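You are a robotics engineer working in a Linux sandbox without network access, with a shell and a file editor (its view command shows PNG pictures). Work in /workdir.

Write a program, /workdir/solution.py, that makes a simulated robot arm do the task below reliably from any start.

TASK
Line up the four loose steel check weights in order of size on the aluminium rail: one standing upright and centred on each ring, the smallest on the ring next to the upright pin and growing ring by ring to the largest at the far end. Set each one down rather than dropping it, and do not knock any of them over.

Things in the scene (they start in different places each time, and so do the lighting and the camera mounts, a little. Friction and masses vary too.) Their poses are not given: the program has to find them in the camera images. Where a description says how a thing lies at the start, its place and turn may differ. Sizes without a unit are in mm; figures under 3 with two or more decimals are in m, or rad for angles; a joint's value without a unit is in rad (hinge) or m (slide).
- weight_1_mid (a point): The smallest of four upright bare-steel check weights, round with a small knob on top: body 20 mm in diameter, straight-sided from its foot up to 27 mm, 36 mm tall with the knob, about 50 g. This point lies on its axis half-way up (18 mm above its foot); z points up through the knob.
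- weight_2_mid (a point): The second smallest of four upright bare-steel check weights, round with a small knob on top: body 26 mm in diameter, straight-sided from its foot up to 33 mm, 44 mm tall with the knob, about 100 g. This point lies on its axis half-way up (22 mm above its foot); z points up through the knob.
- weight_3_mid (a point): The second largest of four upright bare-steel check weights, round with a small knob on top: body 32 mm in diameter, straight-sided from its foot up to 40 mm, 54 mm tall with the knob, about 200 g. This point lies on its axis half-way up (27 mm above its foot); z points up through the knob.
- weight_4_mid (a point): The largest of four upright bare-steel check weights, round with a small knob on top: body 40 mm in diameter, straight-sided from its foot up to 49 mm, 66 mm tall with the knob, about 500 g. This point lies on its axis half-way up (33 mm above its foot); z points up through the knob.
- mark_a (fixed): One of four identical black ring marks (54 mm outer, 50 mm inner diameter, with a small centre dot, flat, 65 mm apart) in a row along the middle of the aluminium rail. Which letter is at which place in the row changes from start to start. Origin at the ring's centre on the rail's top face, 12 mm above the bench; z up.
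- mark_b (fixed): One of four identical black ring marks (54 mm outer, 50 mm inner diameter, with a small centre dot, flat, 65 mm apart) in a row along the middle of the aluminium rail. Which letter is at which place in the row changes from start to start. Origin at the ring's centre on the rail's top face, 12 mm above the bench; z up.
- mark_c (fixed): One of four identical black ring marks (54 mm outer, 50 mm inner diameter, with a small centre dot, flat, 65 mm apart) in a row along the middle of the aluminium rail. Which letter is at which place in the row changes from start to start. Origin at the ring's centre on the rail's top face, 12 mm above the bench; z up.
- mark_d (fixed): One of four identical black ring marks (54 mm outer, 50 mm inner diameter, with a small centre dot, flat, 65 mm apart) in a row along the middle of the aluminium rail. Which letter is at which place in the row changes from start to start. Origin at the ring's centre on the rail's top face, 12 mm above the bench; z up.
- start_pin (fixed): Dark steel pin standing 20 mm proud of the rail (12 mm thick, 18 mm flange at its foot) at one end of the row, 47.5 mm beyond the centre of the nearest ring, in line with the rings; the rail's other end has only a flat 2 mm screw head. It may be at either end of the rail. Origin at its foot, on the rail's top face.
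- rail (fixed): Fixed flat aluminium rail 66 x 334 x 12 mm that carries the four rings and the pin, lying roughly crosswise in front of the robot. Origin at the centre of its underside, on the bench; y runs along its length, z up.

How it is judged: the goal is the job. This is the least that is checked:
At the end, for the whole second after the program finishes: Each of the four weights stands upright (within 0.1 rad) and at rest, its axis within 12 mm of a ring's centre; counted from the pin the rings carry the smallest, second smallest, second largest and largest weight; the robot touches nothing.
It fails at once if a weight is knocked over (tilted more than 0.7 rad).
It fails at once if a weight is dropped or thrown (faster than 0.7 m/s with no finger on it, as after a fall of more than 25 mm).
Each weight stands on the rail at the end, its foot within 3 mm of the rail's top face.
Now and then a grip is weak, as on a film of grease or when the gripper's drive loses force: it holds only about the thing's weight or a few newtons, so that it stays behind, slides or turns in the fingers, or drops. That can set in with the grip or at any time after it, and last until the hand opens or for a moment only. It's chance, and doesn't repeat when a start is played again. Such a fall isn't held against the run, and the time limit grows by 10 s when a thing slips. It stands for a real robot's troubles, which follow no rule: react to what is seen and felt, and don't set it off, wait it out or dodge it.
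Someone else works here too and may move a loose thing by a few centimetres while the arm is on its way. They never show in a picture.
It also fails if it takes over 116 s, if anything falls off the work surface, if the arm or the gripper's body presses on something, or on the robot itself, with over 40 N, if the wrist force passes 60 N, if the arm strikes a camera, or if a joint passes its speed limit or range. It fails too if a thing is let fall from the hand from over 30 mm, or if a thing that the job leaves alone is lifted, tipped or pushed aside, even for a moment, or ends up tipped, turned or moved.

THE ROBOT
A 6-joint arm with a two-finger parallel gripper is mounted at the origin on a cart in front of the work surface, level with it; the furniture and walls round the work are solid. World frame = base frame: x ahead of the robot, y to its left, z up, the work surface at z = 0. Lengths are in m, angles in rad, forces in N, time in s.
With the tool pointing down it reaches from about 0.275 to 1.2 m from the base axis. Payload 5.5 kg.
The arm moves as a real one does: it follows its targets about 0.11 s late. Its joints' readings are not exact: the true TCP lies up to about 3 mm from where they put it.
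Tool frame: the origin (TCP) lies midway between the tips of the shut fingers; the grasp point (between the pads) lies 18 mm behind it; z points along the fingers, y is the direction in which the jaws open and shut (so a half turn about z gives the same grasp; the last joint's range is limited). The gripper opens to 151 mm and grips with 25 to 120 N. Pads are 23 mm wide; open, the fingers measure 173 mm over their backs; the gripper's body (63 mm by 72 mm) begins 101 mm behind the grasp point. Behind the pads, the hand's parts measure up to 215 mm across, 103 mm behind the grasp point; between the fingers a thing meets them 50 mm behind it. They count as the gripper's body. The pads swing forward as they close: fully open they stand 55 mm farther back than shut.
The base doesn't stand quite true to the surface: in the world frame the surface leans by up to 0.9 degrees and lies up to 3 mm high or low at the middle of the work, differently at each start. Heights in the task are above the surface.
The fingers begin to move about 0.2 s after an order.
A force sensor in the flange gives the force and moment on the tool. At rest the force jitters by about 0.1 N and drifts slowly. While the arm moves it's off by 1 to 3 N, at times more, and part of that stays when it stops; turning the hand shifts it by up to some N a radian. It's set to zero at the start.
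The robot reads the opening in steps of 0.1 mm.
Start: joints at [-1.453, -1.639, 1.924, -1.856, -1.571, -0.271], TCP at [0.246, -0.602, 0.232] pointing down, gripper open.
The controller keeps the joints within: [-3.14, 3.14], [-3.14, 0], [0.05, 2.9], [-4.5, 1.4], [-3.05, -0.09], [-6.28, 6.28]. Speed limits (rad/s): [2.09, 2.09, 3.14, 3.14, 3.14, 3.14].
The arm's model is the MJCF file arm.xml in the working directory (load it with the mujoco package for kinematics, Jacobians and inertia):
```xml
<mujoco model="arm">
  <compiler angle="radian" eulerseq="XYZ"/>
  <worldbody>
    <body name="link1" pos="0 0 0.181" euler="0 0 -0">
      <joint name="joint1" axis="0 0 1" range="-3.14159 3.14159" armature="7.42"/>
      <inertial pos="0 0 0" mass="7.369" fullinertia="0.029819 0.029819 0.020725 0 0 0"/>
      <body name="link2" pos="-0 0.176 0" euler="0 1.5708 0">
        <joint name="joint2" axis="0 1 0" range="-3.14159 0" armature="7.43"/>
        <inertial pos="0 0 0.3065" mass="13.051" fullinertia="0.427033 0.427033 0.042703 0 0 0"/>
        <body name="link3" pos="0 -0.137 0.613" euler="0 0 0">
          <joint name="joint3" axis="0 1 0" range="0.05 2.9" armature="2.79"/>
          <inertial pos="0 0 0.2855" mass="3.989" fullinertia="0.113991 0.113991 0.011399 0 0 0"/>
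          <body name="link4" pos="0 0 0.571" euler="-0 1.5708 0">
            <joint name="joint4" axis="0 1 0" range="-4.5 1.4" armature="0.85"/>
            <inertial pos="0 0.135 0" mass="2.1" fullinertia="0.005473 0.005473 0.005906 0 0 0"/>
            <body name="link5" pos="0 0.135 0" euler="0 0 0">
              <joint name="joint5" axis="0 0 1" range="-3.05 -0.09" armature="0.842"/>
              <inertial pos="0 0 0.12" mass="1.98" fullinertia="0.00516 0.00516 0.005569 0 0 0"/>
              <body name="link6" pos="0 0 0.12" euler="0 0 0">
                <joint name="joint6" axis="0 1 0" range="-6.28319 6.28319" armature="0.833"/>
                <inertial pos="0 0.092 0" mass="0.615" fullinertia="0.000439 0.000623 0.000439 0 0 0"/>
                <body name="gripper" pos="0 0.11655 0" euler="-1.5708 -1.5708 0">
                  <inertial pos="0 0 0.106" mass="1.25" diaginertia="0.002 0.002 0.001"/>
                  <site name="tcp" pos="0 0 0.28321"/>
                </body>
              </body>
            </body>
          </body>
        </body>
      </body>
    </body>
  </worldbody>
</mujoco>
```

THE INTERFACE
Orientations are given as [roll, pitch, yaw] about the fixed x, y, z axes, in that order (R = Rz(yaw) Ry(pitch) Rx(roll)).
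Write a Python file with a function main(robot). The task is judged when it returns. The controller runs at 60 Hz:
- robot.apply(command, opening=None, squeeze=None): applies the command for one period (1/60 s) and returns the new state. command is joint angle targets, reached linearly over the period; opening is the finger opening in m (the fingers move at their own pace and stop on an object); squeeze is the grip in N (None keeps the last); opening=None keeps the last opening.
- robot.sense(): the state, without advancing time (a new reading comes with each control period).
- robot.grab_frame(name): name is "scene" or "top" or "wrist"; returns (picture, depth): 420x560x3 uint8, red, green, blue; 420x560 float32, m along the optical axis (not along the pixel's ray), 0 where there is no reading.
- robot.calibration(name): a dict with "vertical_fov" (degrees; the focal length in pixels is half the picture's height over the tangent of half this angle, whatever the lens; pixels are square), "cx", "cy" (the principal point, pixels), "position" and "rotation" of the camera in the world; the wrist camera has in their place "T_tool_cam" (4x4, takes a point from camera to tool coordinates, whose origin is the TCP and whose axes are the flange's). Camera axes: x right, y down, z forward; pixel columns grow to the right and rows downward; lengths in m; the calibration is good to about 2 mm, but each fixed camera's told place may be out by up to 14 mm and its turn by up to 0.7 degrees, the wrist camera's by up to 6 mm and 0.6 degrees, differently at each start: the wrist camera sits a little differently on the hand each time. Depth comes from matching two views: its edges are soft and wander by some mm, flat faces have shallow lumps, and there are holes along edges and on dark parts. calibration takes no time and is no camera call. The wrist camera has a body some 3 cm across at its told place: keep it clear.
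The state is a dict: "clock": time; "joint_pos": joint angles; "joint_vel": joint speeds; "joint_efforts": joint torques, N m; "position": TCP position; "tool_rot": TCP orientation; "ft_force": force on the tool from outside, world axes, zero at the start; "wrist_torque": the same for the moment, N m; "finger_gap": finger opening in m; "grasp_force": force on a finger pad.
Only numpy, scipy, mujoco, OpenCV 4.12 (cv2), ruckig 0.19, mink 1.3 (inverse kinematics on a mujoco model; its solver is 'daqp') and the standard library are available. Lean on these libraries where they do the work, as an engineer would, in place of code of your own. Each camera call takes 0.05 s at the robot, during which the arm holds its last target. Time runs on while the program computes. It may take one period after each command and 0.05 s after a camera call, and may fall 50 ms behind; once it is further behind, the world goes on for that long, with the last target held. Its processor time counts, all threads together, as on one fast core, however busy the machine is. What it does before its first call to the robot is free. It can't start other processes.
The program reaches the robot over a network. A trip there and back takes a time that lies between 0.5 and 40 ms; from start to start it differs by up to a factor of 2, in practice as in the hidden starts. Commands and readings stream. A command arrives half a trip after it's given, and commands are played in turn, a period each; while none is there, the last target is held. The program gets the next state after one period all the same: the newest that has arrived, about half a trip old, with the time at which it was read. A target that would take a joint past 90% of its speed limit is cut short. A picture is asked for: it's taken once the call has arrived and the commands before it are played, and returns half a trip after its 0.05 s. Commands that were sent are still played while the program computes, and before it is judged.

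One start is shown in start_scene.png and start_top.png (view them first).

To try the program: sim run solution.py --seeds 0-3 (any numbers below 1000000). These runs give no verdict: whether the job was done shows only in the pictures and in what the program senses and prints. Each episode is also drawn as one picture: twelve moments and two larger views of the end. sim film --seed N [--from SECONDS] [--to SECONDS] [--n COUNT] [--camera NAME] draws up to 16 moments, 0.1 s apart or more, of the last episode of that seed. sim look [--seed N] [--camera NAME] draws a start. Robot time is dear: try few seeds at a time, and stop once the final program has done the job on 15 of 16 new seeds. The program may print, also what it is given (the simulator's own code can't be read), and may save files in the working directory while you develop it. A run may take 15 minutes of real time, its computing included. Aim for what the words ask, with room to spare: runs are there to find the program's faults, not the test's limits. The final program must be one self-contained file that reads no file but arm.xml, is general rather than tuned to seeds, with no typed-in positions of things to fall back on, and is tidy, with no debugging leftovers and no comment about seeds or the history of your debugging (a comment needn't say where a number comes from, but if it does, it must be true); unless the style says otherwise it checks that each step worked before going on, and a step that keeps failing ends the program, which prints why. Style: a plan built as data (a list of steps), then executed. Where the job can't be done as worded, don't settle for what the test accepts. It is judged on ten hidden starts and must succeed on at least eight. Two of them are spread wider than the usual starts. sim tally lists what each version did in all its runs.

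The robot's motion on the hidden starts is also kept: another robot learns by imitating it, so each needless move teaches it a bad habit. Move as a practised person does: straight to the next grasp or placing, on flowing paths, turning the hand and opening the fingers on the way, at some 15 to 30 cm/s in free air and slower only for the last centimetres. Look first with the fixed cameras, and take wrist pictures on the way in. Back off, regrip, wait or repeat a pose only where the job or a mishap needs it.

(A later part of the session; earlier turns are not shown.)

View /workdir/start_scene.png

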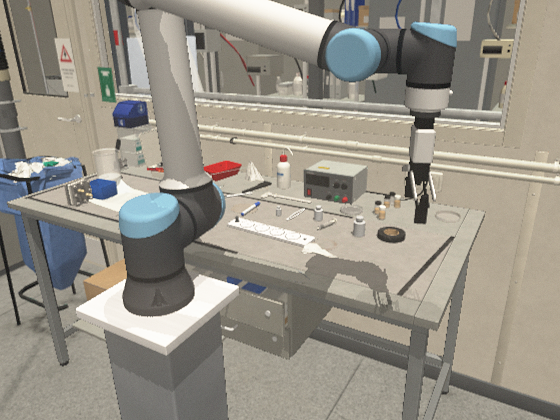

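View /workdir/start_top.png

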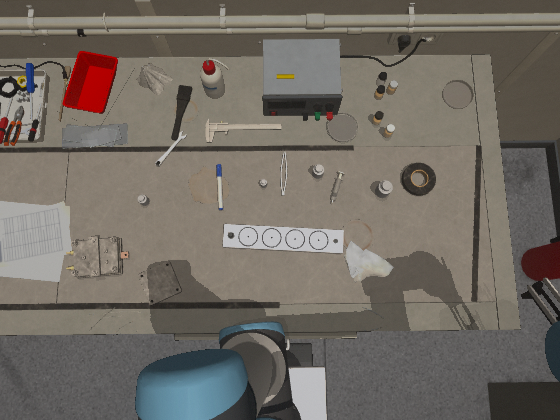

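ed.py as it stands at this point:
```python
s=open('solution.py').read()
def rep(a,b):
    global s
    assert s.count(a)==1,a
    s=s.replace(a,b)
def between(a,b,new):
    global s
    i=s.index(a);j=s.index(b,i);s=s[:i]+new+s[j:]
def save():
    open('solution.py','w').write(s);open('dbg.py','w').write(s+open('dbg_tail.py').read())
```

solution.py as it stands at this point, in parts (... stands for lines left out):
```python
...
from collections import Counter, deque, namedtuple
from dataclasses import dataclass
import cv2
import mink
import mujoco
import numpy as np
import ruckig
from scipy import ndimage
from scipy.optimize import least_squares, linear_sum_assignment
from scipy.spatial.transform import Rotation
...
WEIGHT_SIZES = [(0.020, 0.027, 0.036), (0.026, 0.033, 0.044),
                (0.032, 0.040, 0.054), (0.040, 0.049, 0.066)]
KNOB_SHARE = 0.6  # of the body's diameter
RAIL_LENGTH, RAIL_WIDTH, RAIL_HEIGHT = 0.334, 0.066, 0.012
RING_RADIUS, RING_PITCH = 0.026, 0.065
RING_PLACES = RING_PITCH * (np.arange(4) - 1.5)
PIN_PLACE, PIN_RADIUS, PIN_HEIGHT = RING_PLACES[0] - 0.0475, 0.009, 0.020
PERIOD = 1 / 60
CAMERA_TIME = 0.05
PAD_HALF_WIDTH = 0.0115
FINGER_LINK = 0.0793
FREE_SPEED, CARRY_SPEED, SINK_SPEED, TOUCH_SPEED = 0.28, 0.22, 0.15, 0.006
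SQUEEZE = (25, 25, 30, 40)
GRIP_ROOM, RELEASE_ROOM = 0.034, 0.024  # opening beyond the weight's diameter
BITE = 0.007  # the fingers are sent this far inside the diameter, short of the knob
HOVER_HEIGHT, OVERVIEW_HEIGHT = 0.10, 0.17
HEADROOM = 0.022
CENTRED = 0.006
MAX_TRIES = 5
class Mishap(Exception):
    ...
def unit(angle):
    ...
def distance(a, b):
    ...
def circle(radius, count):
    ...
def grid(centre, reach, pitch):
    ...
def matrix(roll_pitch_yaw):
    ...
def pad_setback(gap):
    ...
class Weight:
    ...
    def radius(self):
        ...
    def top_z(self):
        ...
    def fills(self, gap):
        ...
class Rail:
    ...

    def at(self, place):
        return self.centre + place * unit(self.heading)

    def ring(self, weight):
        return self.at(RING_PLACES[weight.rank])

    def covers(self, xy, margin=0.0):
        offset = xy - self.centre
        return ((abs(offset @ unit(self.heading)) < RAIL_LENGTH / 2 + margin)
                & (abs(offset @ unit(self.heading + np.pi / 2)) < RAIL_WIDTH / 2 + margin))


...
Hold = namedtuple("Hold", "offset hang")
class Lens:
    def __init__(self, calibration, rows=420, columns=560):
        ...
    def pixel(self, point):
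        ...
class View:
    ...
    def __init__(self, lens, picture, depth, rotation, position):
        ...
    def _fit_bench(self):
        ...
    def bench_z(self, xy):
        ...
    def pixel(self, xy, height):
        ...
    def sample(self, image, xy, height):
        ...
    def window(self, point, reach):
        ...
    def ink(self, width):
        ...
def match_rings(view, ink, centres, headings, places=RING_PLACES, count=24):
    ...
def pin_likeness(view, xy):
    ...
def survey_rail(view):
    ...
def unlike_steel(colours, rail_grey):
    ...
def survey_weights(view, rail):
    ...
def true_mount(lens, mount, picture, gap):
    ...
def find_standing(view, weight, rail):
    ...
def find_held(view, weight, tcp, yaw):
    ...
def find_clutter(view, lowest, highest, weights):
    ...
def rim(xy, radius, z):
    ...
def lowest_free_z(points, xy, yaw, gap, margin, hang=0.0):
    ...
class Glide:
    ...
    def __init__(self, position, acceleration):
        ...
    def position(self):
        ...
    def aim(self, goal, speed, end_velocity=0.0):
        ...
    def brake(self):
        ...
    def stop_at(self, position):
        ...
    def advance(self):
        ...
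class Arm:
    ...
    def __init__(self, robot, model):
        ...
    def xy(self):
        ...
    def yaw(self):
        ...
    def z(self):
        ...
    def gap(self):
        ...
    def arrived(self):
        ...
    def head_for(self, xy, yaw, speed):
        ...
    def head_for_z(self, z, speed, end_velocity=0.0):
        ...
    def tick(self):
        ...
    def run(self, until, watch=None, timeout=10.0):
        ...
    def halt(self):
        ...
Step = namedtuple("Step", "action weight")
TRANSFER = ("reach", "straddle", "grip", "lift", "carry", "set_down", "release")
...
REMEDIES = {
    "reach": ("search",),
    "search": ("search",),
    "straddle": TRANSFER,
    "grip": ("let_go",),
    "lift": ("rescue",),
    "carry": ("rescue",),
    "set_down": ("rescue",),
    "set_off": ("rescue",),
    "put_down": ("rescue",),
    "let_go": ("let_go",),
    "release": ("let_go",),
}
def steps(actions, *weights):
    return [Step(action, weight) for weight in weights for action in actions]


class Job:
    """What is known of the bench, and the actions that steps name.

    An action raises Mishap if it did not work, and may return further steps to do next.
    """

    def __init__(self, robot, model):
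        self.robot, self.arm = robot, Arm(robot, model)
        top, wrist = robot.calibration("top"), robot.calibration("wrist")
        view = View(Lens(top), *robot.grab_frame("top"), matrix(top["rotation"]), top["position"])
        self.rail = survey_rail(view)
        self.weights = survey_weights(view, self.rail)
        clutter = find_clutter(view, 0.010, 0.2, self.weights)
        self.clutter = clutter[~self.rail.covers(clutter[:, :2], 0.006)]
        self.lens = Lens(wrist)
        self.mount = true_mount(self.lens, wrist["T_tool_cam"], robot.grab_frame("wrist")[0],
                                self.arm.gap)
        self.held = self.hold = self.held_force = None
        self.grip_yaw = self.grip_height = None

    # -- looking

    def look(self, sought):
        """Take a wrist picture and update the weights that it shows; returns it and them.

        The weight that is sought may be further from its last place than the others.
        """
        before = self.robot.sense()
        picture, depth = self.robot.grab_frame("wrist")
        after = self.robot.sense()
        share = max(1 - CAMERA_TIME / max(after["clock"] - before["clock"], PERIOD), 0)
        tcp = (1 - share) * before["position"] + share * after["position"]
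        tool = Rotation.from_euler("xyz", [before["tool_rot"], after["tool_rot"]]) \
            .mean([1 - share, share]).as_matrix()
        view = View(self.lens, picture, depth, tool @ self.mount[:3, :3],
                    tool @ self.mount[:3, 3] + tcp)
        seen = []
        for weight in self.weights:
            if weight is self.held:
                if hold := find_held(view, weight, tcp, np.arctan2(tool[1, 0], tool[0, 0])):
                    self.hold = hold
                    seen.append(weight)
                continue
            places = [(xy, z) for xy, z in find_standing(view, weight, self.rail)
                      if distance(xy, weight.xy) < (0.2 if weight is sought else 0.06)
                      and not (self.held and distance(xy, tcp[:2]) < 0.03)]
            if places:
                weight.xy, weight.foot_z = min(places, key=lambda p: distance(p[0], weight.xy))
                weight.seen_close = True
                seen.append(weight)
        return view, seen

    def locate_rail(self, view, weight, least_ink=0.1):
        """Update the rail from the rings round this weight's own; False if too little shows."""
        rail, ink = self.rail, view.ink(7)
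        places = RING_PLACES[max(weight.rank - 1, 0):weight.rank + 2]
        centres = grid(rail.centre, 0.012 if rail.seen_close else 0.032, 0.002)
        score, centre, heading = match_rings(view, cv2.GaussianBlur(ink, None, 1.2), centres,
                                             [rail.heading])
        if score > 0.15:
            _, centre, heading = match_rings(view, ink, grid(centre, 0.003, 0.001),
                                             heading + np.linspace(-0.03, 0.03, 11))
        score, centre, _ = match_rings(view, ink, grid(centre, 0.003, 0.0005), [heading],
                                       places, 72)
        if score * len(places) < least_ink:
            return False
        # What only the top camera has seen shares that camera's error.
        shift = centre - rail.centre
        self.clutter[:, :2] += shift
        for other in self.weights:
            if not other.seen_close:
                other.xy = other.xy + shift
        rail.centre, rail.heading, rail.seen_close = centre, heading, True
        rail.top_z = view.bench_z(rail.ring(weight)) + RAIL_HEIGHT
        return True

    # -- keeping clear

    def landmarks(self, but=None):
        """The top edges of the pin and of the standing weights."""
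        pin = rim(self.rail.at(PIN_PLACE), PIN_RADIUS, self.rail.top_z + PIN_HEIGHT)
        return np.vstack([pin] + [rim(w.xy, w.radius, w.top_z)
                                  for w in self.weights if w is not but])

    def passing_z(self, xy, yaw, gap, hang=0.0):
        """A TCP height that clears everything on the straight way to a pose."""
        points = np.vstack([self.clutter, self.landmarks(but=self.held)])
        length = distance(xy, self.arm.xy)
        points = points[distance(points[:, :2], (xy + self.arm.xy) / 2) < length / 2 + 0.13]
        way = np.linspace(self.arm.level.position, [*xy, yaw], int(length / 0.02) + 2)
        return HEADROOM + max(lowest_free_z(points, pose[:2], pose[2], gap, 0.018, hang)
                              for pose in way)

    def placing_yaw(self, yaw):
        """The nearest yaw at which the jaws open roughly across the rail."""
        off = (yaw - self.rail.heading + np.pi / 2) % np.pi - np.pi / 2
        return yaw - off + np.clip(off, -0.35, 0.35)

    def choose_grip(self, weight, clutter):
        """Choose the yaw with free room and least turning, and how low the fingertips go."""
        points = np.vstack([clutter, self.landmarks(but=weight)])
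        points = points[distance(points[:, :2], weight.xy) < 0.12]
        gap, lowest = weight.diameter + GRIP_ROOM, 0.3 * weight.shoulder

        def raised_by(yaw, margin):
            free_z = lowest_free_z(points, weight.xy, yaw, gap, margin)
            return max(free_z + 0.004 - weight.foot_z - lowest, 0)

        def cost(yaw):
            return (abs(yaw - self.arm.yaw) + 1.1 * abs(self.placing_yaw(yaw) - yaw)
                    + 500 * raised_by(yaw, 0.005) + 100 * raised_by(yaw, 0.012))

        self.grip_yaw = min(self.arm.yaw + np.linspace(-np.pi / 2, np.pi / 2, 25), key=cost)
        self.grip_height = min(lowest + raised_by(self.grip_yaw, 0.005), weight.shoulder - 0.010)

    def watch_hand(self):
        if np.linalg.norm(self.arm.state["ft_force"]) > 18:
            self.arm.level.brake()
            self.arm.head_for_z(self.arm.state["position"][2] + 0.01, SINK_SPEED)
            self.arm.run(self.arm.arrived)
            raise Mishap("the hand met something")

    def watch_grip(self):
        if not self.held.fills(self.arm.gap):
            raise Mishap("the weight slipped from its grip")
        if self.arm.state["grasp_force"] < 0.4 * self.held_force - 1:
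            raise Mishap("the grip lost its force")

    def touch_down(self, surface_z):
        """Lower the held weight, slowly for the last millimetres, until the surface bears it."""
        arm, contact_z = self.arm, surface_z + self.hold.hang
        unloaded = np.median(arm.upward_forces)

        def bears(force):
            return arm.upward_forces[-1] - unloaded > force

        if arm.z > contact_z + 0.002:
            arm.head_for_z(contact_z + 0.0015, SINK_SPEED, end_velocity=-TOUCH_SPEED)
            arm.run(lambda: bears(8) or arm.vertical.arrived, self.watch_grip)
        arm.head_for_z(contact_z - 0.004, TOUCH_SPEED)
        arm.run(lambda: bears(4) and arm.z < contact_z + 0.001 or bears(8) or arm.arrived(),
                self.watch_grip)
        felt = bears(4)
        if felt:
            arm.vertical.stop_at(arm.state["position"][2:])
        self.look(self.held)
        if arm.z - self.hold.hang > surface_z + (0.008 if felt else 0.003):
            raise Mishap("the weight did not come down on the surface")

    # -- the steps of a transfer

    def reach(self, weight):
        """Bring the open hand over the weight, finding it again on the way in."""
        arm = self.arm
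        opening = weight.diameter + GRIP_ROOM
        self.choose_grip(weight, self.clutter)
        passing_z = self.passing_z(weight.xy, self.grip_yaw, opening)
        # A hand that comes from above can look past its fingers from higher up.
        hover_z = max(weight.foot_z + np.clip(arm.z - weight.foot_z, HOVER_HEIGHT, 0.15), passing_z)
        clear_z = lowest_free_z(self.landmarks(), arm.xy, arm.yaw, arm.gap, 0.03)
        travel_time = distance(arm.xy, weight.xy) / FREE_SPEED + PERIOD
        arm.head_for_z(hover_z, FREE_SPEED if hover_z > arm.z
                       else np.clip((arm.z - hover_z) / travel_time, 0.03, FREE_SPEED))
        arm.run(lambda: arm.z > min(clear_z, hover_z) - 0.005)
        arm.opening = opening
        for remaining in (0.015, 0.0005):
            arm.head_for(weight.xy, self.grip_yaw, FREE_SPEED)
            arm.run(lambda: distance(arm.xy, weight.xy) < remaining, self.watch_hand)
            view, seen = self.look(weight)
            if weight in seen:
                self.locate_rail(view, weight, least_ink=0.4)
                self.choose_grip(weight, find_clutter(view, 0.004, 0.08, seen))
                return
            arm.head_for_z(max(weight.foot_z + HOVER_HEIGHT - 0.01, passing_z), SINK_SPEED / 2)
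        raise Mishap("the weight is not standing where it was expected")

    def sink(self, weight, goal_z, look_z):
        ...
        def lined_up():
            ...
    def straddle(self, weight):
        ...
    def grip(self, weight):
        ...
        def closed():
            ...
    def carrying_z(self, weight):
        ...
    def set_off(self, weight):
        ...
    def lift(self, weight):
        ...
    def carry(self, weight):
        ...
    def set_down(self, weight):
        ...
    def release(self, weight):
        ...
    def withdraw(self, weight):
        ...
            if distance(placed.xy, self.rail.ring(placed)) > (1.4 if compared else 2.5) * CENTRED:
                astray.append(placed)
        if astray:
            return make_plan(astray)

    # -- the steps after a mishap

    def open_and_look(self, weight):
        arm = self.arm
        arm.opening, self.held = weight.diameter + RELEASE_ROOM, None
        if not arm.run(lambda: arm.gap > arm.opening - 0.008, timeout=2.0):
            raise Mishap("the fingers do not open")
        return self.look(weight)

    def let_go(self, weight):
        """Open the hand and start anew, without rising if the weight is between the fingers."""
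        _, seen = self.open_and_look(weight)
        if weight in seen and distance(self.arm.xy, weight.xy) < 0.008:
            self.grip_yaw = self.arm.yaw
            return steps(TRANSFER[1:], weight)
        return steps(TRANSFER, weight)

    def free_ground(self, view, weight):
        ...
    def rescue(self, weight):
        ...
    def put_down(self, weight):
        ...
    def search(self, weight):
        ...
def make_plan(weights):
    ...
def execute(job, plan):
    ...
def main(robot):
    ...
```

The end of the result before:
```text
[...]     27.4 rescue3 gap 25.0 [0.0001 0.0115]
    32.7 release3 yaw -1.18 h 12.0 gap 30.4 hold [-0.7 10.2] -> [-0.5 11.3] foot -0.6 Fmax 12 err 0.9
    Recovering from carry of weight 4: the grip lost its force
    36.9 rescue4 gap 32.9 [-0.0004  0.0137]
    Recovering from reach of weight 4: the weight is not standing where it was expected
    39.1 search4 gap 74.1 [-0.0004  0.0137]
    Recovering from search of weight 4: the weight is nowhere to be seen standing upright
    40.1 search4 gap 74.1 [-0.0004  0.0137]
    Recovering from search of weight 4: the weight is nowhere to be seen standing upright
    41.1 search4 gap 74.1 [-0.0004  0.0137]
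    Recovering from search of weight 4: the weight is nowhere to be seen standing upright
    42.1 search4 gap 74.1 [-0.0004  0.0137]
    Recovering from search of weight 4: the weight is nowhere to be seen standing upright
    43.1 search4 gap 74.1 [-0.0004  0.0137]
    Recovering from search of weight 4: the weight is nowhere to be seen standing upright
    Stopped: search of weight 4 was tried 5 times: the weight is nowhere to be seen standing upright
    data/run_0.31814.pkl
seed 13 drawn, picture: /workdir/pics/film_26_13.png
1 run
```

```bash
cd /workdir; rm -f data/run_0.31814.pkl; sim film --seed 13 --from 36.1 --to 37.6 --n 12 --camera wrist | tee o.txt; cp $(grep -o '/workdir/pics/[^ ]*png' o.txt | tail -1) a.png
```

View /workdir/a.png

View /workdir/pics/film_26_13.png

```text
picture: /workdir/pics/part_0_13.png
```

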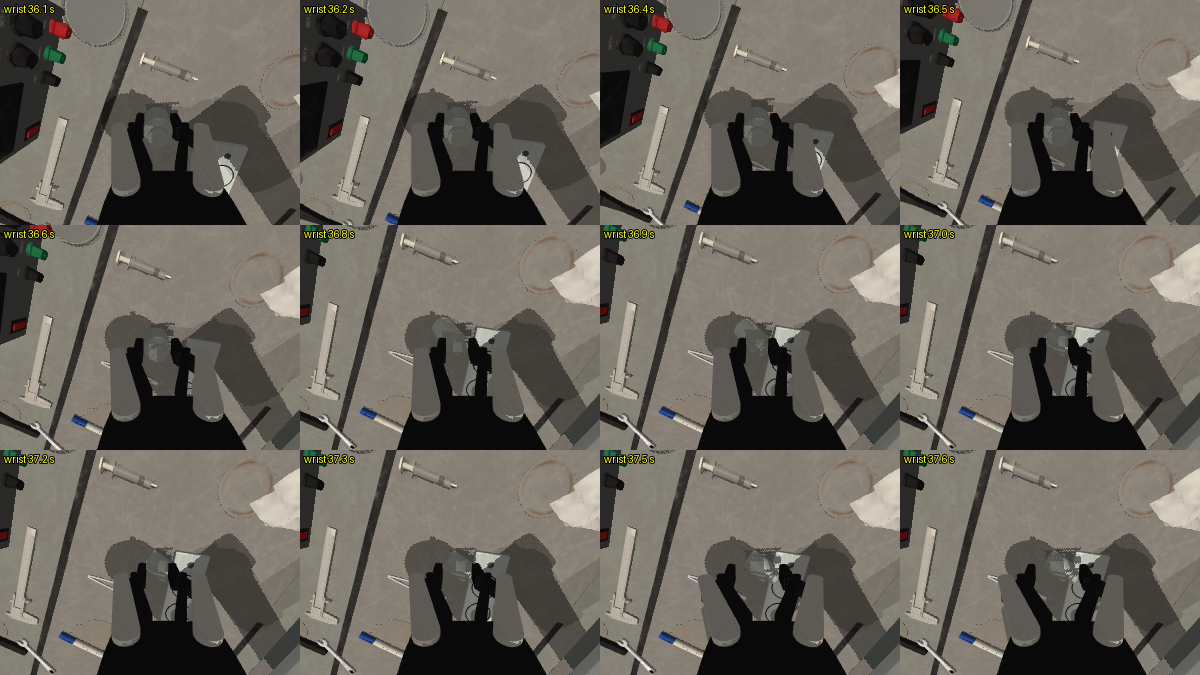

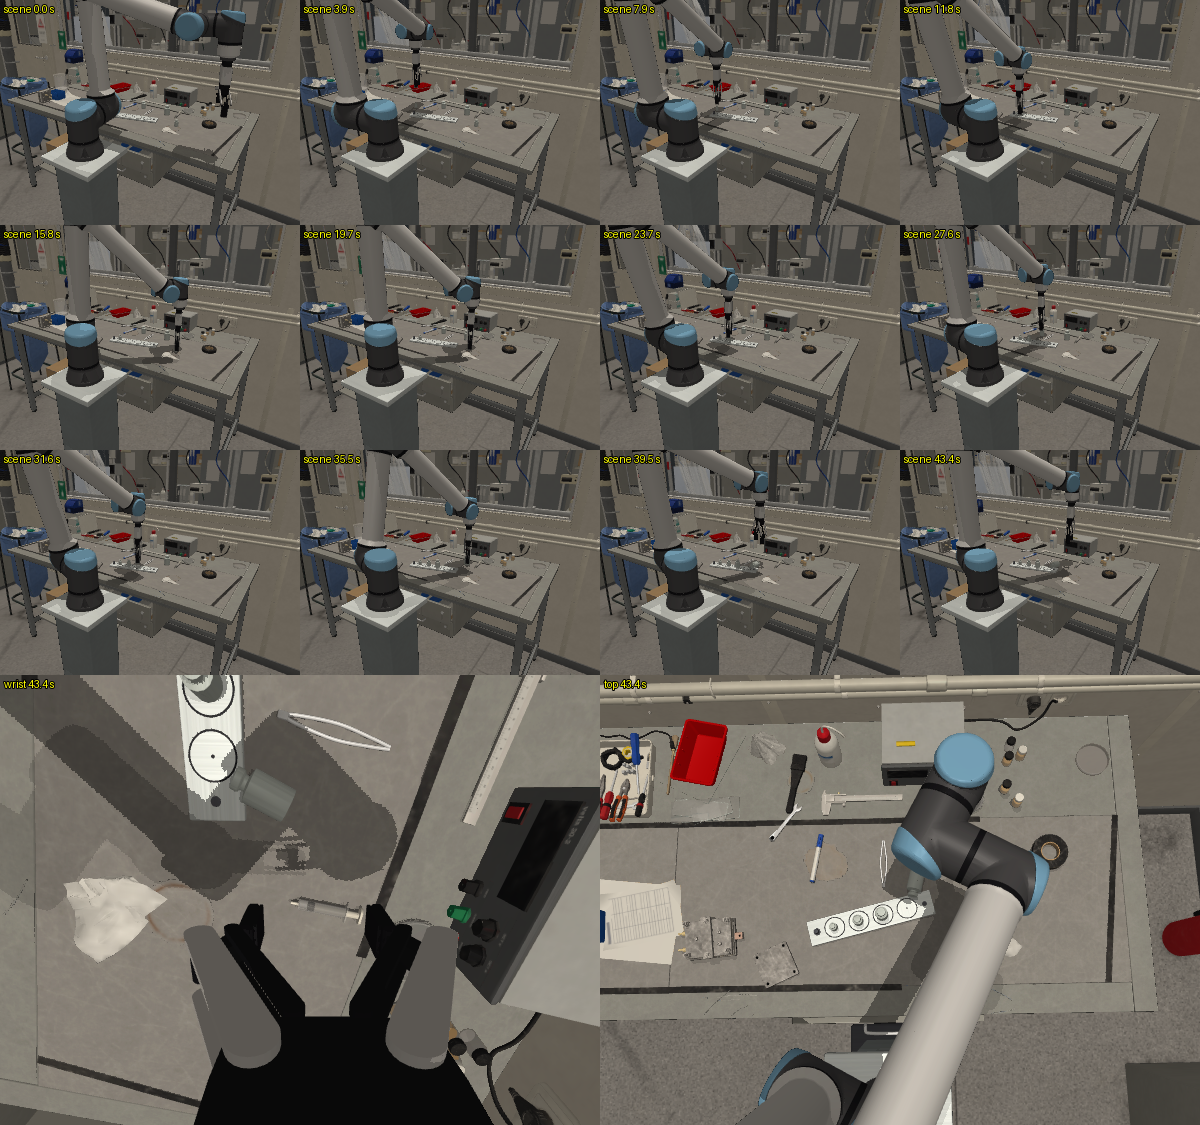

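```bash
cd /workdir; python - <<'E'
from ed import *
rep("""                self.choose_grip(weight, find_clutter(view, 0.004, 0.08, seen))
""","""                # The survey fills in what is too tall for this view or hidden by the hand.
                known = self.clutter[self.rail.seen_close | (self.clutter[:, 2] > 0.06)]
                self.choose_grip(weight, np.vstack([known, find_clutter(view, 0.004, 0.08, seen)]))
""")
between('        """The top edges of the pin',"    def passing_z",'''        """The top edges of the rail, the pin and the standing weights."""
        pin = rim(self.rail.at(PIN_PLACE), PIN_RADIUS, self.rail.top_z + PIN_HEIGHT)
        weights = [rim(w.xy, w.radius, w.top_z) for w in self.weights if w is not but]
        return np.vstack([self.rail.face(), pin, *weights])

''')
rep("    def covers(self",'''    def face(self):
        along, across = np.mgrid[-0.5:0.5:24j, -0.5:0.5:5j].reshape(2, -1, 1)
        xy = self.at(along * RAIL_LENGTH) + across * RAIL_WIDTH * unit(self.heading + np.pi / 2)
        return np.column_stack([xy, np.full(len(xy), self.top_z)])

    def covers(self''')
import ed
i=ed.s.index("    def open_and_look");j=ed.s.index("    def let_go");blk=ed.s[i:j];ed.s=ed.s[:i]+ed.s[j:]
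rep("    # -- the steps of a transfer",blk+"    # -- the steps of a transfer")
rep("    def watch_hand(self):","    # -- feeling\n\n    def watch_hand(self):")
save()
E
awk 'length>100' solution.py; sed -n '/^# -* the job/,$p' solution.py; sim run dbg.py --seeds 14-17
```

```text
# ---------------------------------------------------------------- the job

Step = namedtuple("Step", "action weight")

TRANSFER = ("reach", "straddle", "grip", "lift", "carry", "set_down", "release")

# What takes the place of a weight's remaining steps when one of them fails.
REMEDIES = {
    "reach": ("search",),
    "search": ("search",),
    "straddle": TRANSFER,
    "grip": ("let_go",),
    "lift": ("rescue",),
    "carry": ("rescue",),
    "set_down": ("rescue",),
    "set_off": ("rescue",),
    "put_down": ("rescue",),
    "let_go": ("let_go",),
    "release": ("let_go",),
}


def steps(actions, *weights):
    return [Step(action, weight) for weight in weights for action in actions]


class Job:
    """What is known of the bench, and the actions that steps name.

    An action raises Mishap if it did not work, and may return further steps to do next.
    """

    def __init__(self, robot, model):
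        self.robot, self.arm = robot, Arm(robot, model)
        top, wrist = robot.calibration("top"), robot.calibration("wrist")
        view = View(Lens(top), *robot.grab_frame("top"), matrix(top["rotation"]), top["position"])
        self.rail = survey_rail(view)
        self.weights = survey_weights(view, self.rail)
        clutter = find_clutter(view, 0.010, 0.2, self.weights)
        self.clutter = clutter[~self.rail.covers(clutter[:, :2], 0.006)]
        self.lens = Lens(wrist)
        self.mount = true_mount(self.lens, wrist["T_tool_cam"], robot.grab_frame("wrist")[0],
                                self.arm.gap)
        self.held = self.hold = self.held_force = None
        self.grip_yaw = self.grip_height = None

    # -- looking

    def look(self, sought):
        """Take a wrist picture and update the weights that it shows; returns it and them.

        The weight that is sought may be further from its last place than the others.
        """
        before = self.robot.sense()
        picture, depth = self.robot.grab_frame("wrist")
        after = self.robot.sense()
        share = max(1 - CAMERA_TIME / max(after["clock"] - before["clock"], PERIOD), 0)
        tcp = (1 - share) * before["position"] + share * after["position"]
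        tool = Rotation.from_euler("xyz", [before["tool_rot"], after["tool_rot"]]) \
            .mean([1 - share, share]).as_matrix()
        view = View(self.lens, picture, depth, tool @ self.mount[:3, :3],
                    tool @ self.mount[:3, 3] + tcp)
        seen = []
        for weight in self.weights:
            if weight is self.held:
                if hold := find_held(view, weight, tcp, np.arctan2(tool[1, 0], tool[0, 0])):
                    self.hold = hold
                    seen.append(weight)
                continue
            places = [(xy, z) for xy, z in find_standing(view, weight, self.rail)
                      if distance(xy, weight.xy) < (0.2 if weight is sought else 0.06)
                      and not (self.held and distance(xy, tcp[:2]) < 0.03)]
            if places:
                weight.xy, weight.foot_z = min(places, key=lambda p: distance(p[0], weight.xy))
                weight.seen_close = True
                seen.append(weight)
        return view, seen

    def locate_rail(self, view, weight, least_ink=0.1):
        """Update the rail from the rings round this weight's own; False if too little shows."""
        rail, ink = self.rail, view.ink(7)
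        places = RING_PLACES[max(weight.rank - 1, 0):weight.rank + 2]
        centres = grid(rail.centre, 0.012 if rail.seen_close else 0.032, 0.002)
        score, centre, heading = match_rings(view, cv2.GaussianBlur(ink, None, 1.2), centres,
                                             [rail.heading])
        if score > 0.15:
            _, centre, heading = match_rings(view, ink, grid(centre, 0.003, 0.001),
                                             heading + np.linspace(-0.03, 0.03, 11))
        score, centre, _ = match_rings(view, ink, grid(centre, 0.003, 0.0005), [heading],
                                       places, 72)
        if score * len(places) < least_ink:
            return False
        # What only the top camera has seen shares that camera's error.
        shift = centre - rail.centre
        self.clutter[:, :2] += shift
        for other in self.weights:
            if not other.seen_close:
                other.xy = other.xy + shift
        rail.centre, rail.heading, rail.seen_close = centre, heading, True
        rail.top_z = view.bench_z(rail.ring(weight)) + RAIL_HEIGHT
        return True

    # -- keeping clear

    def landmarks(self, but=None):
        """The top edges of the rail, the pin and the standing weights."""
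        pin = rim(self.rail.at(PIN_PLACE), PIN_RADIUS, self.rail.top_z + PIN_HEIGHT)
        weights = [rim(w.xy, w.radius, w.top_z) for w in self.weights if w is not but]
        return np.vstack([self.rail.face(), pin, *weights])

    def passing_z(self, xy, yaw, gap, hang=0.0):
        """A TCP height that clears everything on the straight way to a pose."""
        points = np.vstack([self.clutter, self.landmarks(but=self.held)])
        length = distance(xy, self.arm.xy)
        points = points[distance(points[:, :2], (xy + self.arm.xy) / 2) < length / 2 + 0.13]
        way = np.linspace(self.arm.level.position, [*xy, yaw], int(length / 0.02) + 2)
        return HEADROOM + max(lowest_free_z(points, pose[:2], pose[2], gap, 0.018, hang)
                              for pose in way)

    def placing_yaw(self, yaw):
        """The nearest yaw at which the jaws open roughly across the rail."""
        off = (yaw - self.rail.heading + np.pi / 2) % np.pi - np.pi / 2
        return yaw - off + np.clip(off, -0.35, 0.35)

    def choose_grip(self, weight, clutter):
        """Choose the yaw with free room and least turning, and how low the fingertips go."""
        points = np.vstack([clutter, self.landmarks(but=weight)])
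        points = points[distance(points[:, :2], weight.xy) < 0.12]
        gap, lowest = weight.diameter + GRIP_ROOM, 0.3 * weight.shoulder

        def raised_by(yaw, margin):
            free_z = lowest_free_z(points, weight.xy, yaw, gap, margin)
            return max(free_z + 0.004 - weight.foot_z - lowest, 0)

        def cost(yaw):
            return (abs(yaw - self.arm.yaw) + 1.1 * abs(self.placing_yaw(yaw) - yaw)
                    + 500 * raised_by(yaw, 0.005) + 100 * raised_by(yaw, 0.012))

        self.grip_yaw = min(self.arm.yaw + np.linspace(-np.pi / 2, np.pi / 2, 25), key=cost)
        self.grip_height = min(lowest + raised_by(self.grip_yaw, 0.005), weight.shoulder - 0.010)

    # -- feeling

    def watch_hand(self):
        if np.linalg.norm(self.arm.state["ft_force"]) > 18:
            self.arm.level.brake()
            self.arm.head_for_z(self.arm.state["position"][2] + 0.01, SINK_SPEED)
            self.arm.run(self.arm.arrived)
            raise Mishap("the hand met something")

    def watch_grip(self):
        if not self.held.fills(self.arm.gap):
            raise Mishap("the weight slipped from its grip")
        if self.arm.state["grasp_force"] < 0.4 * self.held_force - 1:
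            raise Mishap("the grip lost its force")

    def touch_down(self, surface_z):
        """Lower the held weight, slowly for the last millimetres, until the surface bears it."""
        arm, contact_z = self.arm, surface_z + self.hold.hang
        unloaded = np.median(arm.upward_forces)

        def bears(force):
            return arm.upward_forces[-1] - unloaded > force

        if arm.z > contact_z + 0.002:
            arm.head_for_z(contact_z + 0.0015, SINK_SPEED, end_velocity=-TOUCH_SPEED)
            arm.run(lambda: bears(8) or arm.vertical.arrived, self.watch_grip)
        arm.head_for_z(contact_z - 0.004, TOUCH_SPEED)
        arm.run(lambda: bears(4) and arm.z < contact_z + 0.001 or bears(8) or arm.arrived(),
                self.watch_grip)
        felt = bears(4)
        if felt:
            arm.vertical.stop_at(arm.state["position"][2:])
        self.look(self.held)
        if arm.z - self.hold.hang > surface_z + (0.008 if felt else 0.003):
            raise Mishap("the weight did not come down on the surface")

    def open_and_look(self, weight):
        arm = self.arm
        arm.opening, self.held = weight.diameter + RELEASE_ROOM, None
        if not arm.run(lambda: arm.gap > arm.opening - 0.008, timeout=2.0):
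            raise Mishap("the fingers do not open")
        return self.look(weight)

    # -- the steps of a transfer

    def reach(self, weight):
        """Bring the open hand over the weight, finding it again on the way in."""
        arm = self.arm
        opening = weight.diameter + GRIP_ROOM
        self.choose_grip(weight, self.clutter)
        passing_z = self.passing_z(weight.xy, self.grip_yaw, opening)
        # A hand that comes from above can look past its fingers from higher up.
        hover_z = max(weight.foot_z + np.clip(arm.z - weight.foot_z, HOVER_HEIGHT, 0.15), passing_z)
        clear_z = lowest_free_z(self.landmarks(), arm.xy, arm.yaw, arm.gap, 0.03)
        travel_time = distance(arm.xy, weight.xy) / FREE_SPEED + PERIOD
        arm.head_for_z(hover_z, FREE_SPEED if hover_z > arm.z
                       else np.clip((arm.z - hover_z) / travel_time, 0.03, FREE_SPEED))
        arm.run(lambda: arm.z > min(clear_z, hover_z) - 0.005)
        arm.opening = opening
        for remaining in (0.015, 0.0005):
            arm.head_for(weight.xy, self.grip_yaw, FREE_SPEED)
            arm.run(lambda: distance(arm.xy, weight.xy) < remaining, self.watch_hand)
            view, seen = self.look(weight)
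            if weight in seen:
                self.locate_rail(view, weight, least_ink=0.4)
                # The survey fills in what is too tall for this view or hidden by the hand.
                known = self.clutter[self.rail.seen_close | (self.clutter[:, 2] > 0.06)]
                self.choose_grip(weight, np.vstack([known, find_clutter(view, 0.004, 0.08, seen)]))
                return
            arm.head_for_z(max(weight.foot_z + HOVER_HEIGHT - 0.01, passing_z), SINK_SPEED / 2)
        raise Mishap("the weight is not standing where it was expected")

    def sink(self, weight, goal_z, look_z):
        """Line up with the weight and head down, looking at it again at a height on the way."""
        arm = self.arm
        room = 0.012 if arm.z > weight.top_z + 0.02 else 0.005

        def lined_up():
            return distance(arm.xy, weight.xy) < room and abs(arm.yaw - self.grip_yaw) < 0.2

        arm.opening = weight.diameter + GRIP_ROOM
        arm.head_for(weight.xy, self.grip_yaw, FREE_SPEED)
        if not lined_up() and arm.z > weight.top_z:
            arm.head_for_z(self.passing_z(weight.xy, self.grip_yaw, arm.opening), SINK_SPEED)
        arm.run(lined_up, self.watch_hand)
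        arm.head_for_z(goal_z, SINK_SPEED)
        arm.run(lambda: arm.z < look_z, self.watch_hand)
        if weight not in self.look(weight)[1]:
            raise Mishap("the weight is no longer in sight")

    def straddle(self, weight):
        """Bring the fingers down round the weight, checking that it has stayed in its place."""
        arm = self.arm
        grip_z = weight.foot_z + self.grip_height - pad_setback(weight.diameter)
        if arm.z > weight.top_z + 0.07 or distance(arm.xy, weight.xy) > 0.025:
            self.sink(weight, grip_z, weight.top_z + 0.03)
        self.sink(weight, grip_z, grip_z + 0.002)
        if distance(arm.xy, weight.xy) > 0.006:
            raise Mishap("the weight is not midway between the fingers")
        if distance(arm.xy, weight.xy) > 0.0015:
            arm.head_for(weight.xy, self.grip_yaw, FREE_SPEED)

    def grip(self, weight):
        arm, gaps = self.arm, deque(maxlen=4)

        def closed():
            gaps.append(arm.gap)
            return (len(gaps) == gaps.maxlen and np.ptp(gaps) < 0.0003
                    and (arm.state["grasp_force"] > 15 or arm.gap < weight.diameter + 0.001))

        arm.opening, arm.squeeze = weight.diameter - BITE, SQUEEZE[weight.rank]
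        arm.run(closed, timeout=2.0)
        if not weight.fills(arm.gap):
            raise Mishap(f"the fingers closed to {arm.gap * 1000:.1f} mm")
        self.held, self.held_force = weight, arm.state["grasp_force"]
        self.hold = Hold((weight.xy - arm.xy) @ unit(arm.yaw), arm.z - weight.foot_z)

    def carrying_z(self, weight):
        """High enough for the weight to pass everything, and the fingers to pass it if it falls."""
        passing_z = self.passing_z(self.rail.ring(weight), self.placing_yaw(self.arm.yaw),
                                   weight.diameter, self.hold.hang)
        return max(passing_z, self.rail.top_z + self.hold.hang + HEADROOM, weight.top_z + 0.006)

    def set_off(self, weight):
        """Rise, and bend towards the ring as soon as nothing near is in the way."""
        arm, z = self.arm, self.carrying_z(weight)
        near_z = lowest_free_z(self.landmarks(but=weight), arm.xy, arm.yaw, weight.diameter,
                               0.06, self.hold.hang)
        free_z = min(max(near_z, self.rail.top_z + self.hold.hang + 0.004), z - HEADROOM + 0.004)
        arm.head_for_z(z, CARRY_SPEED)
        arm.run(lambda: arm.z > free_z, self.watch_grip)
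        arm.head_for(self.rail.ring(weight), self.placing_yaw(arm.yaw), CARRY_SPEED)

    def lift(self, weight):
        """Set off and see that the weight comes along."""
        arm, hang, start_z = self.arm, self.hold.hang, self.arm.z
        self.set_off(weight)
        arm.run(lambda: arm.state["position"][2] > start_z + 0.009, self.watch_grip)
        if weight not in self.look(weight)[1] or self.hold.hang > hang + 0.005:
            raise Mishap("the weight slid in the fingers")

    def carry(self, weight):
        """Take the weight to its ring, sinking as the things on the way are passed."""
        arm, ring = self.arm, self.rail.ring(weight)
        while not arm.run(lambda: distance(arm.xy, ring) < 0.008, self.watch_grip, timeout=0.1):
            arm.head_for_z(self.carrying_z(weight), CARRY_SPEED)

    def set_down(self, weight):
        """Centre the weight on its ring, with both in one picture, and stand it there."""
        arm, yaw = self.arm, self.placing_yaw(self.arm.yaw)
        view, _ = self.look(weight)
        if not (self.locate_rail(view, weight) or self.rail.seen_close):
            raise Mishap("the ring is not in sight")
        goal = self.rail.ring(weight) - self.hold.offset * unit(yaw)
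        arm.head_for(goal, yaw, CARRY_SPEED)
        arm.run(lambda: distance(arm.xy, goal) < 0.012, self.watch_grip)
        self.touch_down(self.rail.top_z)
        weight.xy, weight.foot_z = self.rail.ring(weight), self.rail.top_z

    def release(self, weight):
        """Open the hand and see that the weight stands centred."""
        view, seen = self.open_and_look(weight)
        self.locate_rail(view, weight)
        if weight not in seen or distance(weight.xy, self.rail.ring(weight)) > CENTRED:
            raise Mishap("the weight does not stand centred on its ring")

    def withdraw(self, weight):
        """Rise from the last weight and look along the row; redo what is out of place."""
        self.arm.head_for_z(self.rail.top_z + OVERVIEW_HEIGHT, FREE_SPEED)
        self.arm.run(self.arm.arrived)
        view, seen = self.look(weight)
        astray = []
        for placed in self.weights:
            compared = placed in seen and self.locate_rail(view, placed)
            if distance(placed.xy, self.rail.ring(placed)) > (1.4 if compared else 2.5) * CENTRED:
                astray.append(placed)
        if astray:
            return make_plan(astray)

    # -- the steps after a mishap

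    def let_go(self, weight):
        """Open the hand and start anew, without rising if the weight is between the fingers."""
        _, seen = self.open_and_look(weight)
        if weight in seen and distance(self.arm.xy, weight.xy) < 0.008:
            self.grip_yaw = self.arm.yaw
            return steps(TRANSFER[1:], weight)
        return steps(TRANSFER, weight)

    def free_ground(self, view, weight):
        """The height of the bench or rail under the hand if there is room to stand, or None."""
        xy = self.arm.xy
        things = np.vstack([self.clutter, self.landmarks(but=weight),
                            find_clutter(view, 0.003, 0.025, [])])
        things = things[~self.rail.covers(things[:, :2], 0.004)
                        | (things[:, 2] > self.rail.top_z + 0.015)]
        if np.sum(distance(things[:, :2], xy) < weight.radius + 0.03) > 2:
            return None
        if self.rail.covers(xy, -weight.radius):
            return self.rail.top_z
        return None if self.rail.covers(xy, weight.radius + 0.02) else view.bench_z(xy)

    def rescue(self, weight):
        """Stop. A weight still in the hand is stood on the nearest safe place for a new grip."""
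        arm, lost_at = self.arm, self.arm.state["position"][:2]
        arm.halt()
        view, _ = self.look(weight)
        self.held_force = arm.state["grasp_force"]
        if not weight.fills(arm.gap):
            weight.xy = lost_at
            return steps(("let_go",), weight)
        way_back = distance(arm.xy, weight.xy)
        ground_z = view.bench_z(arm.xy) + RAIL_HEIGHT * self.rail.covers(arm.xy)
        if arm.z - self.hold.hang < ground_z + 0.002:
            weight.xy, weight.foot_z = arm.xy, ground_z
            return steps(("let_go",), weight)
        if distance(arm.xy, self.rail.ring(weight)) > 0.02 and way_back > 0.02:
            if (ground_z := self.free_ground(view, weight)) is not None:
                weight.xy, weight.foot_z, way_back = arm.xy, ground_z, 0.0
        if way_back < distance(arm.xy, self.rail.ring(weight)):
            return steps(("put_down", "let_go"), weight)
        if distance(arm.xy, self.rail.ring(weight)) < 0.012:
            return steps(("set_down", "release"), weight)
        return steps(("set_off", "carry", "set_down", "release"), weight)

    def put_down(self, weight):
        arm = self.arm
        if distance(arm.xy, weight.xy) > 0.02:
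            z = max(arm.z, self.passing_z(weight.xy, arm.yaw, weight.diameter, self.hold.hang))
            arm.head_for_z(z, SINK_SPEED)
            arm.run(lambda: arm.z > z - HEADROOM / 2, self.watch_grip)
        arm.head_for(weight.xy, arm.yaw, SINK_SPEED)
        arm.run(lambda: distance(arm.xy, weight.xy) < 0.005, self.watch_grip)
        self.touch_down(weight.foot_z)

    def search(self, weight):
        """Look from higher up and another side; failing that, try the survey's next guess."""
        arm, yaw = self.arm, self.arm.yaw + 0.6
        arm.head_for_z(max(weight.foot_z + OVERVIEW_HEIGHT,
                           self.passing_z(weight.xy, arm.yaw, arm.gap)), FREE_SPEED)
        arm.run(lambda: arm.z > weight.foot_z + HOVER_HEIGHT - 0.01)
        arm.head_for(weight.xy - 0.04 * unit(yaw), yaw, FREE_SPEED)
        arm.run(arm.arrived, self.watch_hand)
        if weight in self.look(weight)[1]:
            return steps(TRANSFER, weight)
        if weight.other_places and not weight.seen_close:
            weight.xy = weight.other_places.pop(0)
        raise Mishap("the weight is nowhere to be seen standing upright")


def make_plan(weights):
    return steps(TRANSFER, *weights) + [Step("withdraw", weights[-1])]


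def execute(job, plan):
    tries, trouble = Counter(), "a weight is off its ring"
    while plan:
        step, *plan = plan
        name = f"{step.action} of weight {step.weight.rank + 1}"
        if tries[step] == MAX_TRIES:
            job.arm.halt()
            raise Mishap(f"{name} was tried {MAX_TRIES} times: {trouble}")
        tries[step] += 1
        try:
            plan = (getattr(job, step.action)(step.weight) or []) + plan
        except Mishap as mishap:
            trouble = str(mishap)
            print(f"Recovering from {name}: {trouble}")
            plan = steps(REMEDIES[step.action], step.weight) + [
                later for later in plan
                if later.weight is not step.weight or later.action == "withdraw"]


def main(robot):
    model = mujoco.MjModel.from_xml_path("arm.xml")
    try:
        job = Job(robot, model)
        execute(job, make_plan(job.weights))
    except Mishap as mishap:
        print(f"Stopped: {mishap}")
    else:
        print("The four weights stand in order on their rings.")
seed 14: ran (30.17 s, 0.23 s of it while the program computed)
  peaks (forces smoothed over 0.04 s; joint_speed as a share of its limit): {'wrist_N': 12.94, 'joint_speed': 0.3}
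  printed:
    mount [ 3.6 -1.   2.9] rail [ 0.422 -0.045] 4.75 [[0.452, -0.375], [0.7, -0.067], [0.533, 0.18], [0.655, 0.137]]
    7.4 release1 yaw -1.18 h 8.1 gap 17.9 hold [-0.5  7.7] -> [-0.1  8.1] foot 0.0 Fmax 13 err 1.1
    13.8 release2 yaw -1.18 h 9.9 gap 24.3 hold [0.4 9.4] -> [0.2 9.2] foot 0.2 Fmax 13 err 0.8
    20.3 release3 yaw -1.20 h 12.0 gap 30.4 hold [ 0.6 10.8] -> [-0.4 10.5] foot 0.1 Fmax 13 err 1.1
    27.5 release4 yaw -1.20 h 14.7 gap 38.3 hold [-0.9 11.7] -> [-1.  12.3] foot 0.0 Fmax 9 err 1.0
    28.6 withdraw4 [5.1, 5.8, 1.6, 0.8]
    The four weights stand in order on their rings.
    data/run_0.27205.pkl
seed 15: ran (29.14 s, 0.17 s of it while the program computed)
  peaks (forces smoothed over 0.04 s; joint_speed as a share of its limit): {'wrist_N': 12.63, 'joint_speed': 0.29}
  printed:
    mount [0.4 6.  5.7] rail [0.437 0.003] 4.82 [[0.601, -0.271], [0.659, 0.011], [0.533, -0.001], [0.56, 0.252]]
    8.2 release1 yaw -1.18 h 8.1 gap 17.9 hold [0.7 7.5] -> [0.7 8.2] foot -0.2 Fmax 14 err 2.2
    14.2 release2 yaw -1.18 h 9.9 gap 24.3 hold [0.9 8.4] -> [0.4 8.9] foot 0.6 Fmax 13 err 1.9
    19.4 release3 yaw -1.18 h 12.0 gap 30.4 hold [ 0.8 10. ] -> [ 0.7 10.5] foot 0.3 Fmax 12 err 2.0
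    26.5 release4 yaw -1.18 h 14.7 gap 38.4 hold [-0.3 12.1] -> [-1.  12.8] foot 0.1 Fmax 10 err 1.0
    27.7 withdraw4 [5.4, 6.4, 2.0, 1.2]
    The four weights stand in order on their rings.
    data/run_0.28704.pkl
seed 16: ran (29.19 s, 0.17 s of it while the program computed)
  peaks (forces smoothed over 0.04 s; joint_speed as a share of its limit): {'wrist_N': 12.13, 'joint_speed': 0.31}; upsets: ['weight_1 was moved 20 mm at 3.2 s']
  printed:
    mount [4.4 1.1 5.3] rail [0.492 0.003] 4.34 [[0.589, 0.278], [0.596, -0.0], [0.703, 0.045], [0.488, -0.201]]
    4.1 reach1 moved 29.4
    8.6 release1 yaw -1.57 h 8.1 gap 18.1 hold [-0.4  6. ] -> [-0.4  6.3] foot 0.7 Fmax 12 err 1.1
    Recovering from lift of weight 2: the grip lost its force
    11.8 rescue2 gap 19.0 [0.0003 0.0367]
    15.6 release2 yaw -1.59 h 9.9 gap 24.4 hold [-0.2  8.6] -> [-0.3  8.5] foot 0.7 Fmax 13 err 0.3
    21.4 release3 yaw -1.60 h 12.0 gap 30.4 hold [0.  9.2] -> [-0.2  9.3] foot 1.3 Fmax 13 err 0.2
    26.6 release4 yaw -1.74 h 14.7 gap 38.3 hold [ 0.  11.3] -> [-0.5 11.2] foot 1.0 Fmax 9 err 0.4
    27.7 withdraw4 [5.0, 1.4, 0.9, 1.0]
    The four weights stand in order on their rings.
    data/run_0.27747.pkl
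seed 17: ran (29.97 s, 0.17 s of it while the program computed)
  peaks (forces smoothed over 0.04 s; joint_speed as a share of its limit): {'wrist_N': 12.6, 'joint_speed': 0.31}
  printed:
    mount [-2.4  1.   5.8] rail [0.53  0.004] 1.37 [[0.585, -0.155], [0.501, -0.263], [0.575, 0.241], [0.667, 0.104]]
    2.5 reach1 moved 21.2
    3.8 straddle1 moved 4.2
    Recovering from lift of weight 1: the grip lost its force
    5.1 rescue1 gap 17.3 [-0.0003  0.0121]
    6.1 put_down1 gap 17.4 [-0.0007  0.0122]
    9.8 release1 yaw -1.82 h 8.1 gap 18.1 hold [0.3 7.7] -> [0.  7.5] foot 0.5 Fmax 13 err 0.7
    15.9 release2 yaw -1.43 h 9.9 gap 24.3 hold [0.8 8.6] -> [0.6 9. ] foot 0.3 Fmax 13 err 1.0
    22.1 release3 yaw -1.43 h 12.0 gap 30.4 hold [-0.   9.8] -> [-0.1 10. ] foot 0.3 Fmax 12 err 1.5
    27.4 release4 yaw -1.43 h 14.7 gap 38.6 hold [ 0.  11.3] -> [-0.1 12. ] foot 0.3 Fmax 8 err 0.5
    28.5 withdraw4 [4.5, 0.7, 2.3, 0.9]
    The four weights stand in order on their rings.
    data/run_0.29437.pkl
seed 14 drawn, picture: /workdir/pics/film_30_14.png
seed 15 drawn, picture: /workdir/pics/film_30_15.png
seed 16 drawn, picture: /workdir/pics/film_30_16.png
seed 17 drawn, picture: /workdir/pics/film_30_17.png
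4 run
```

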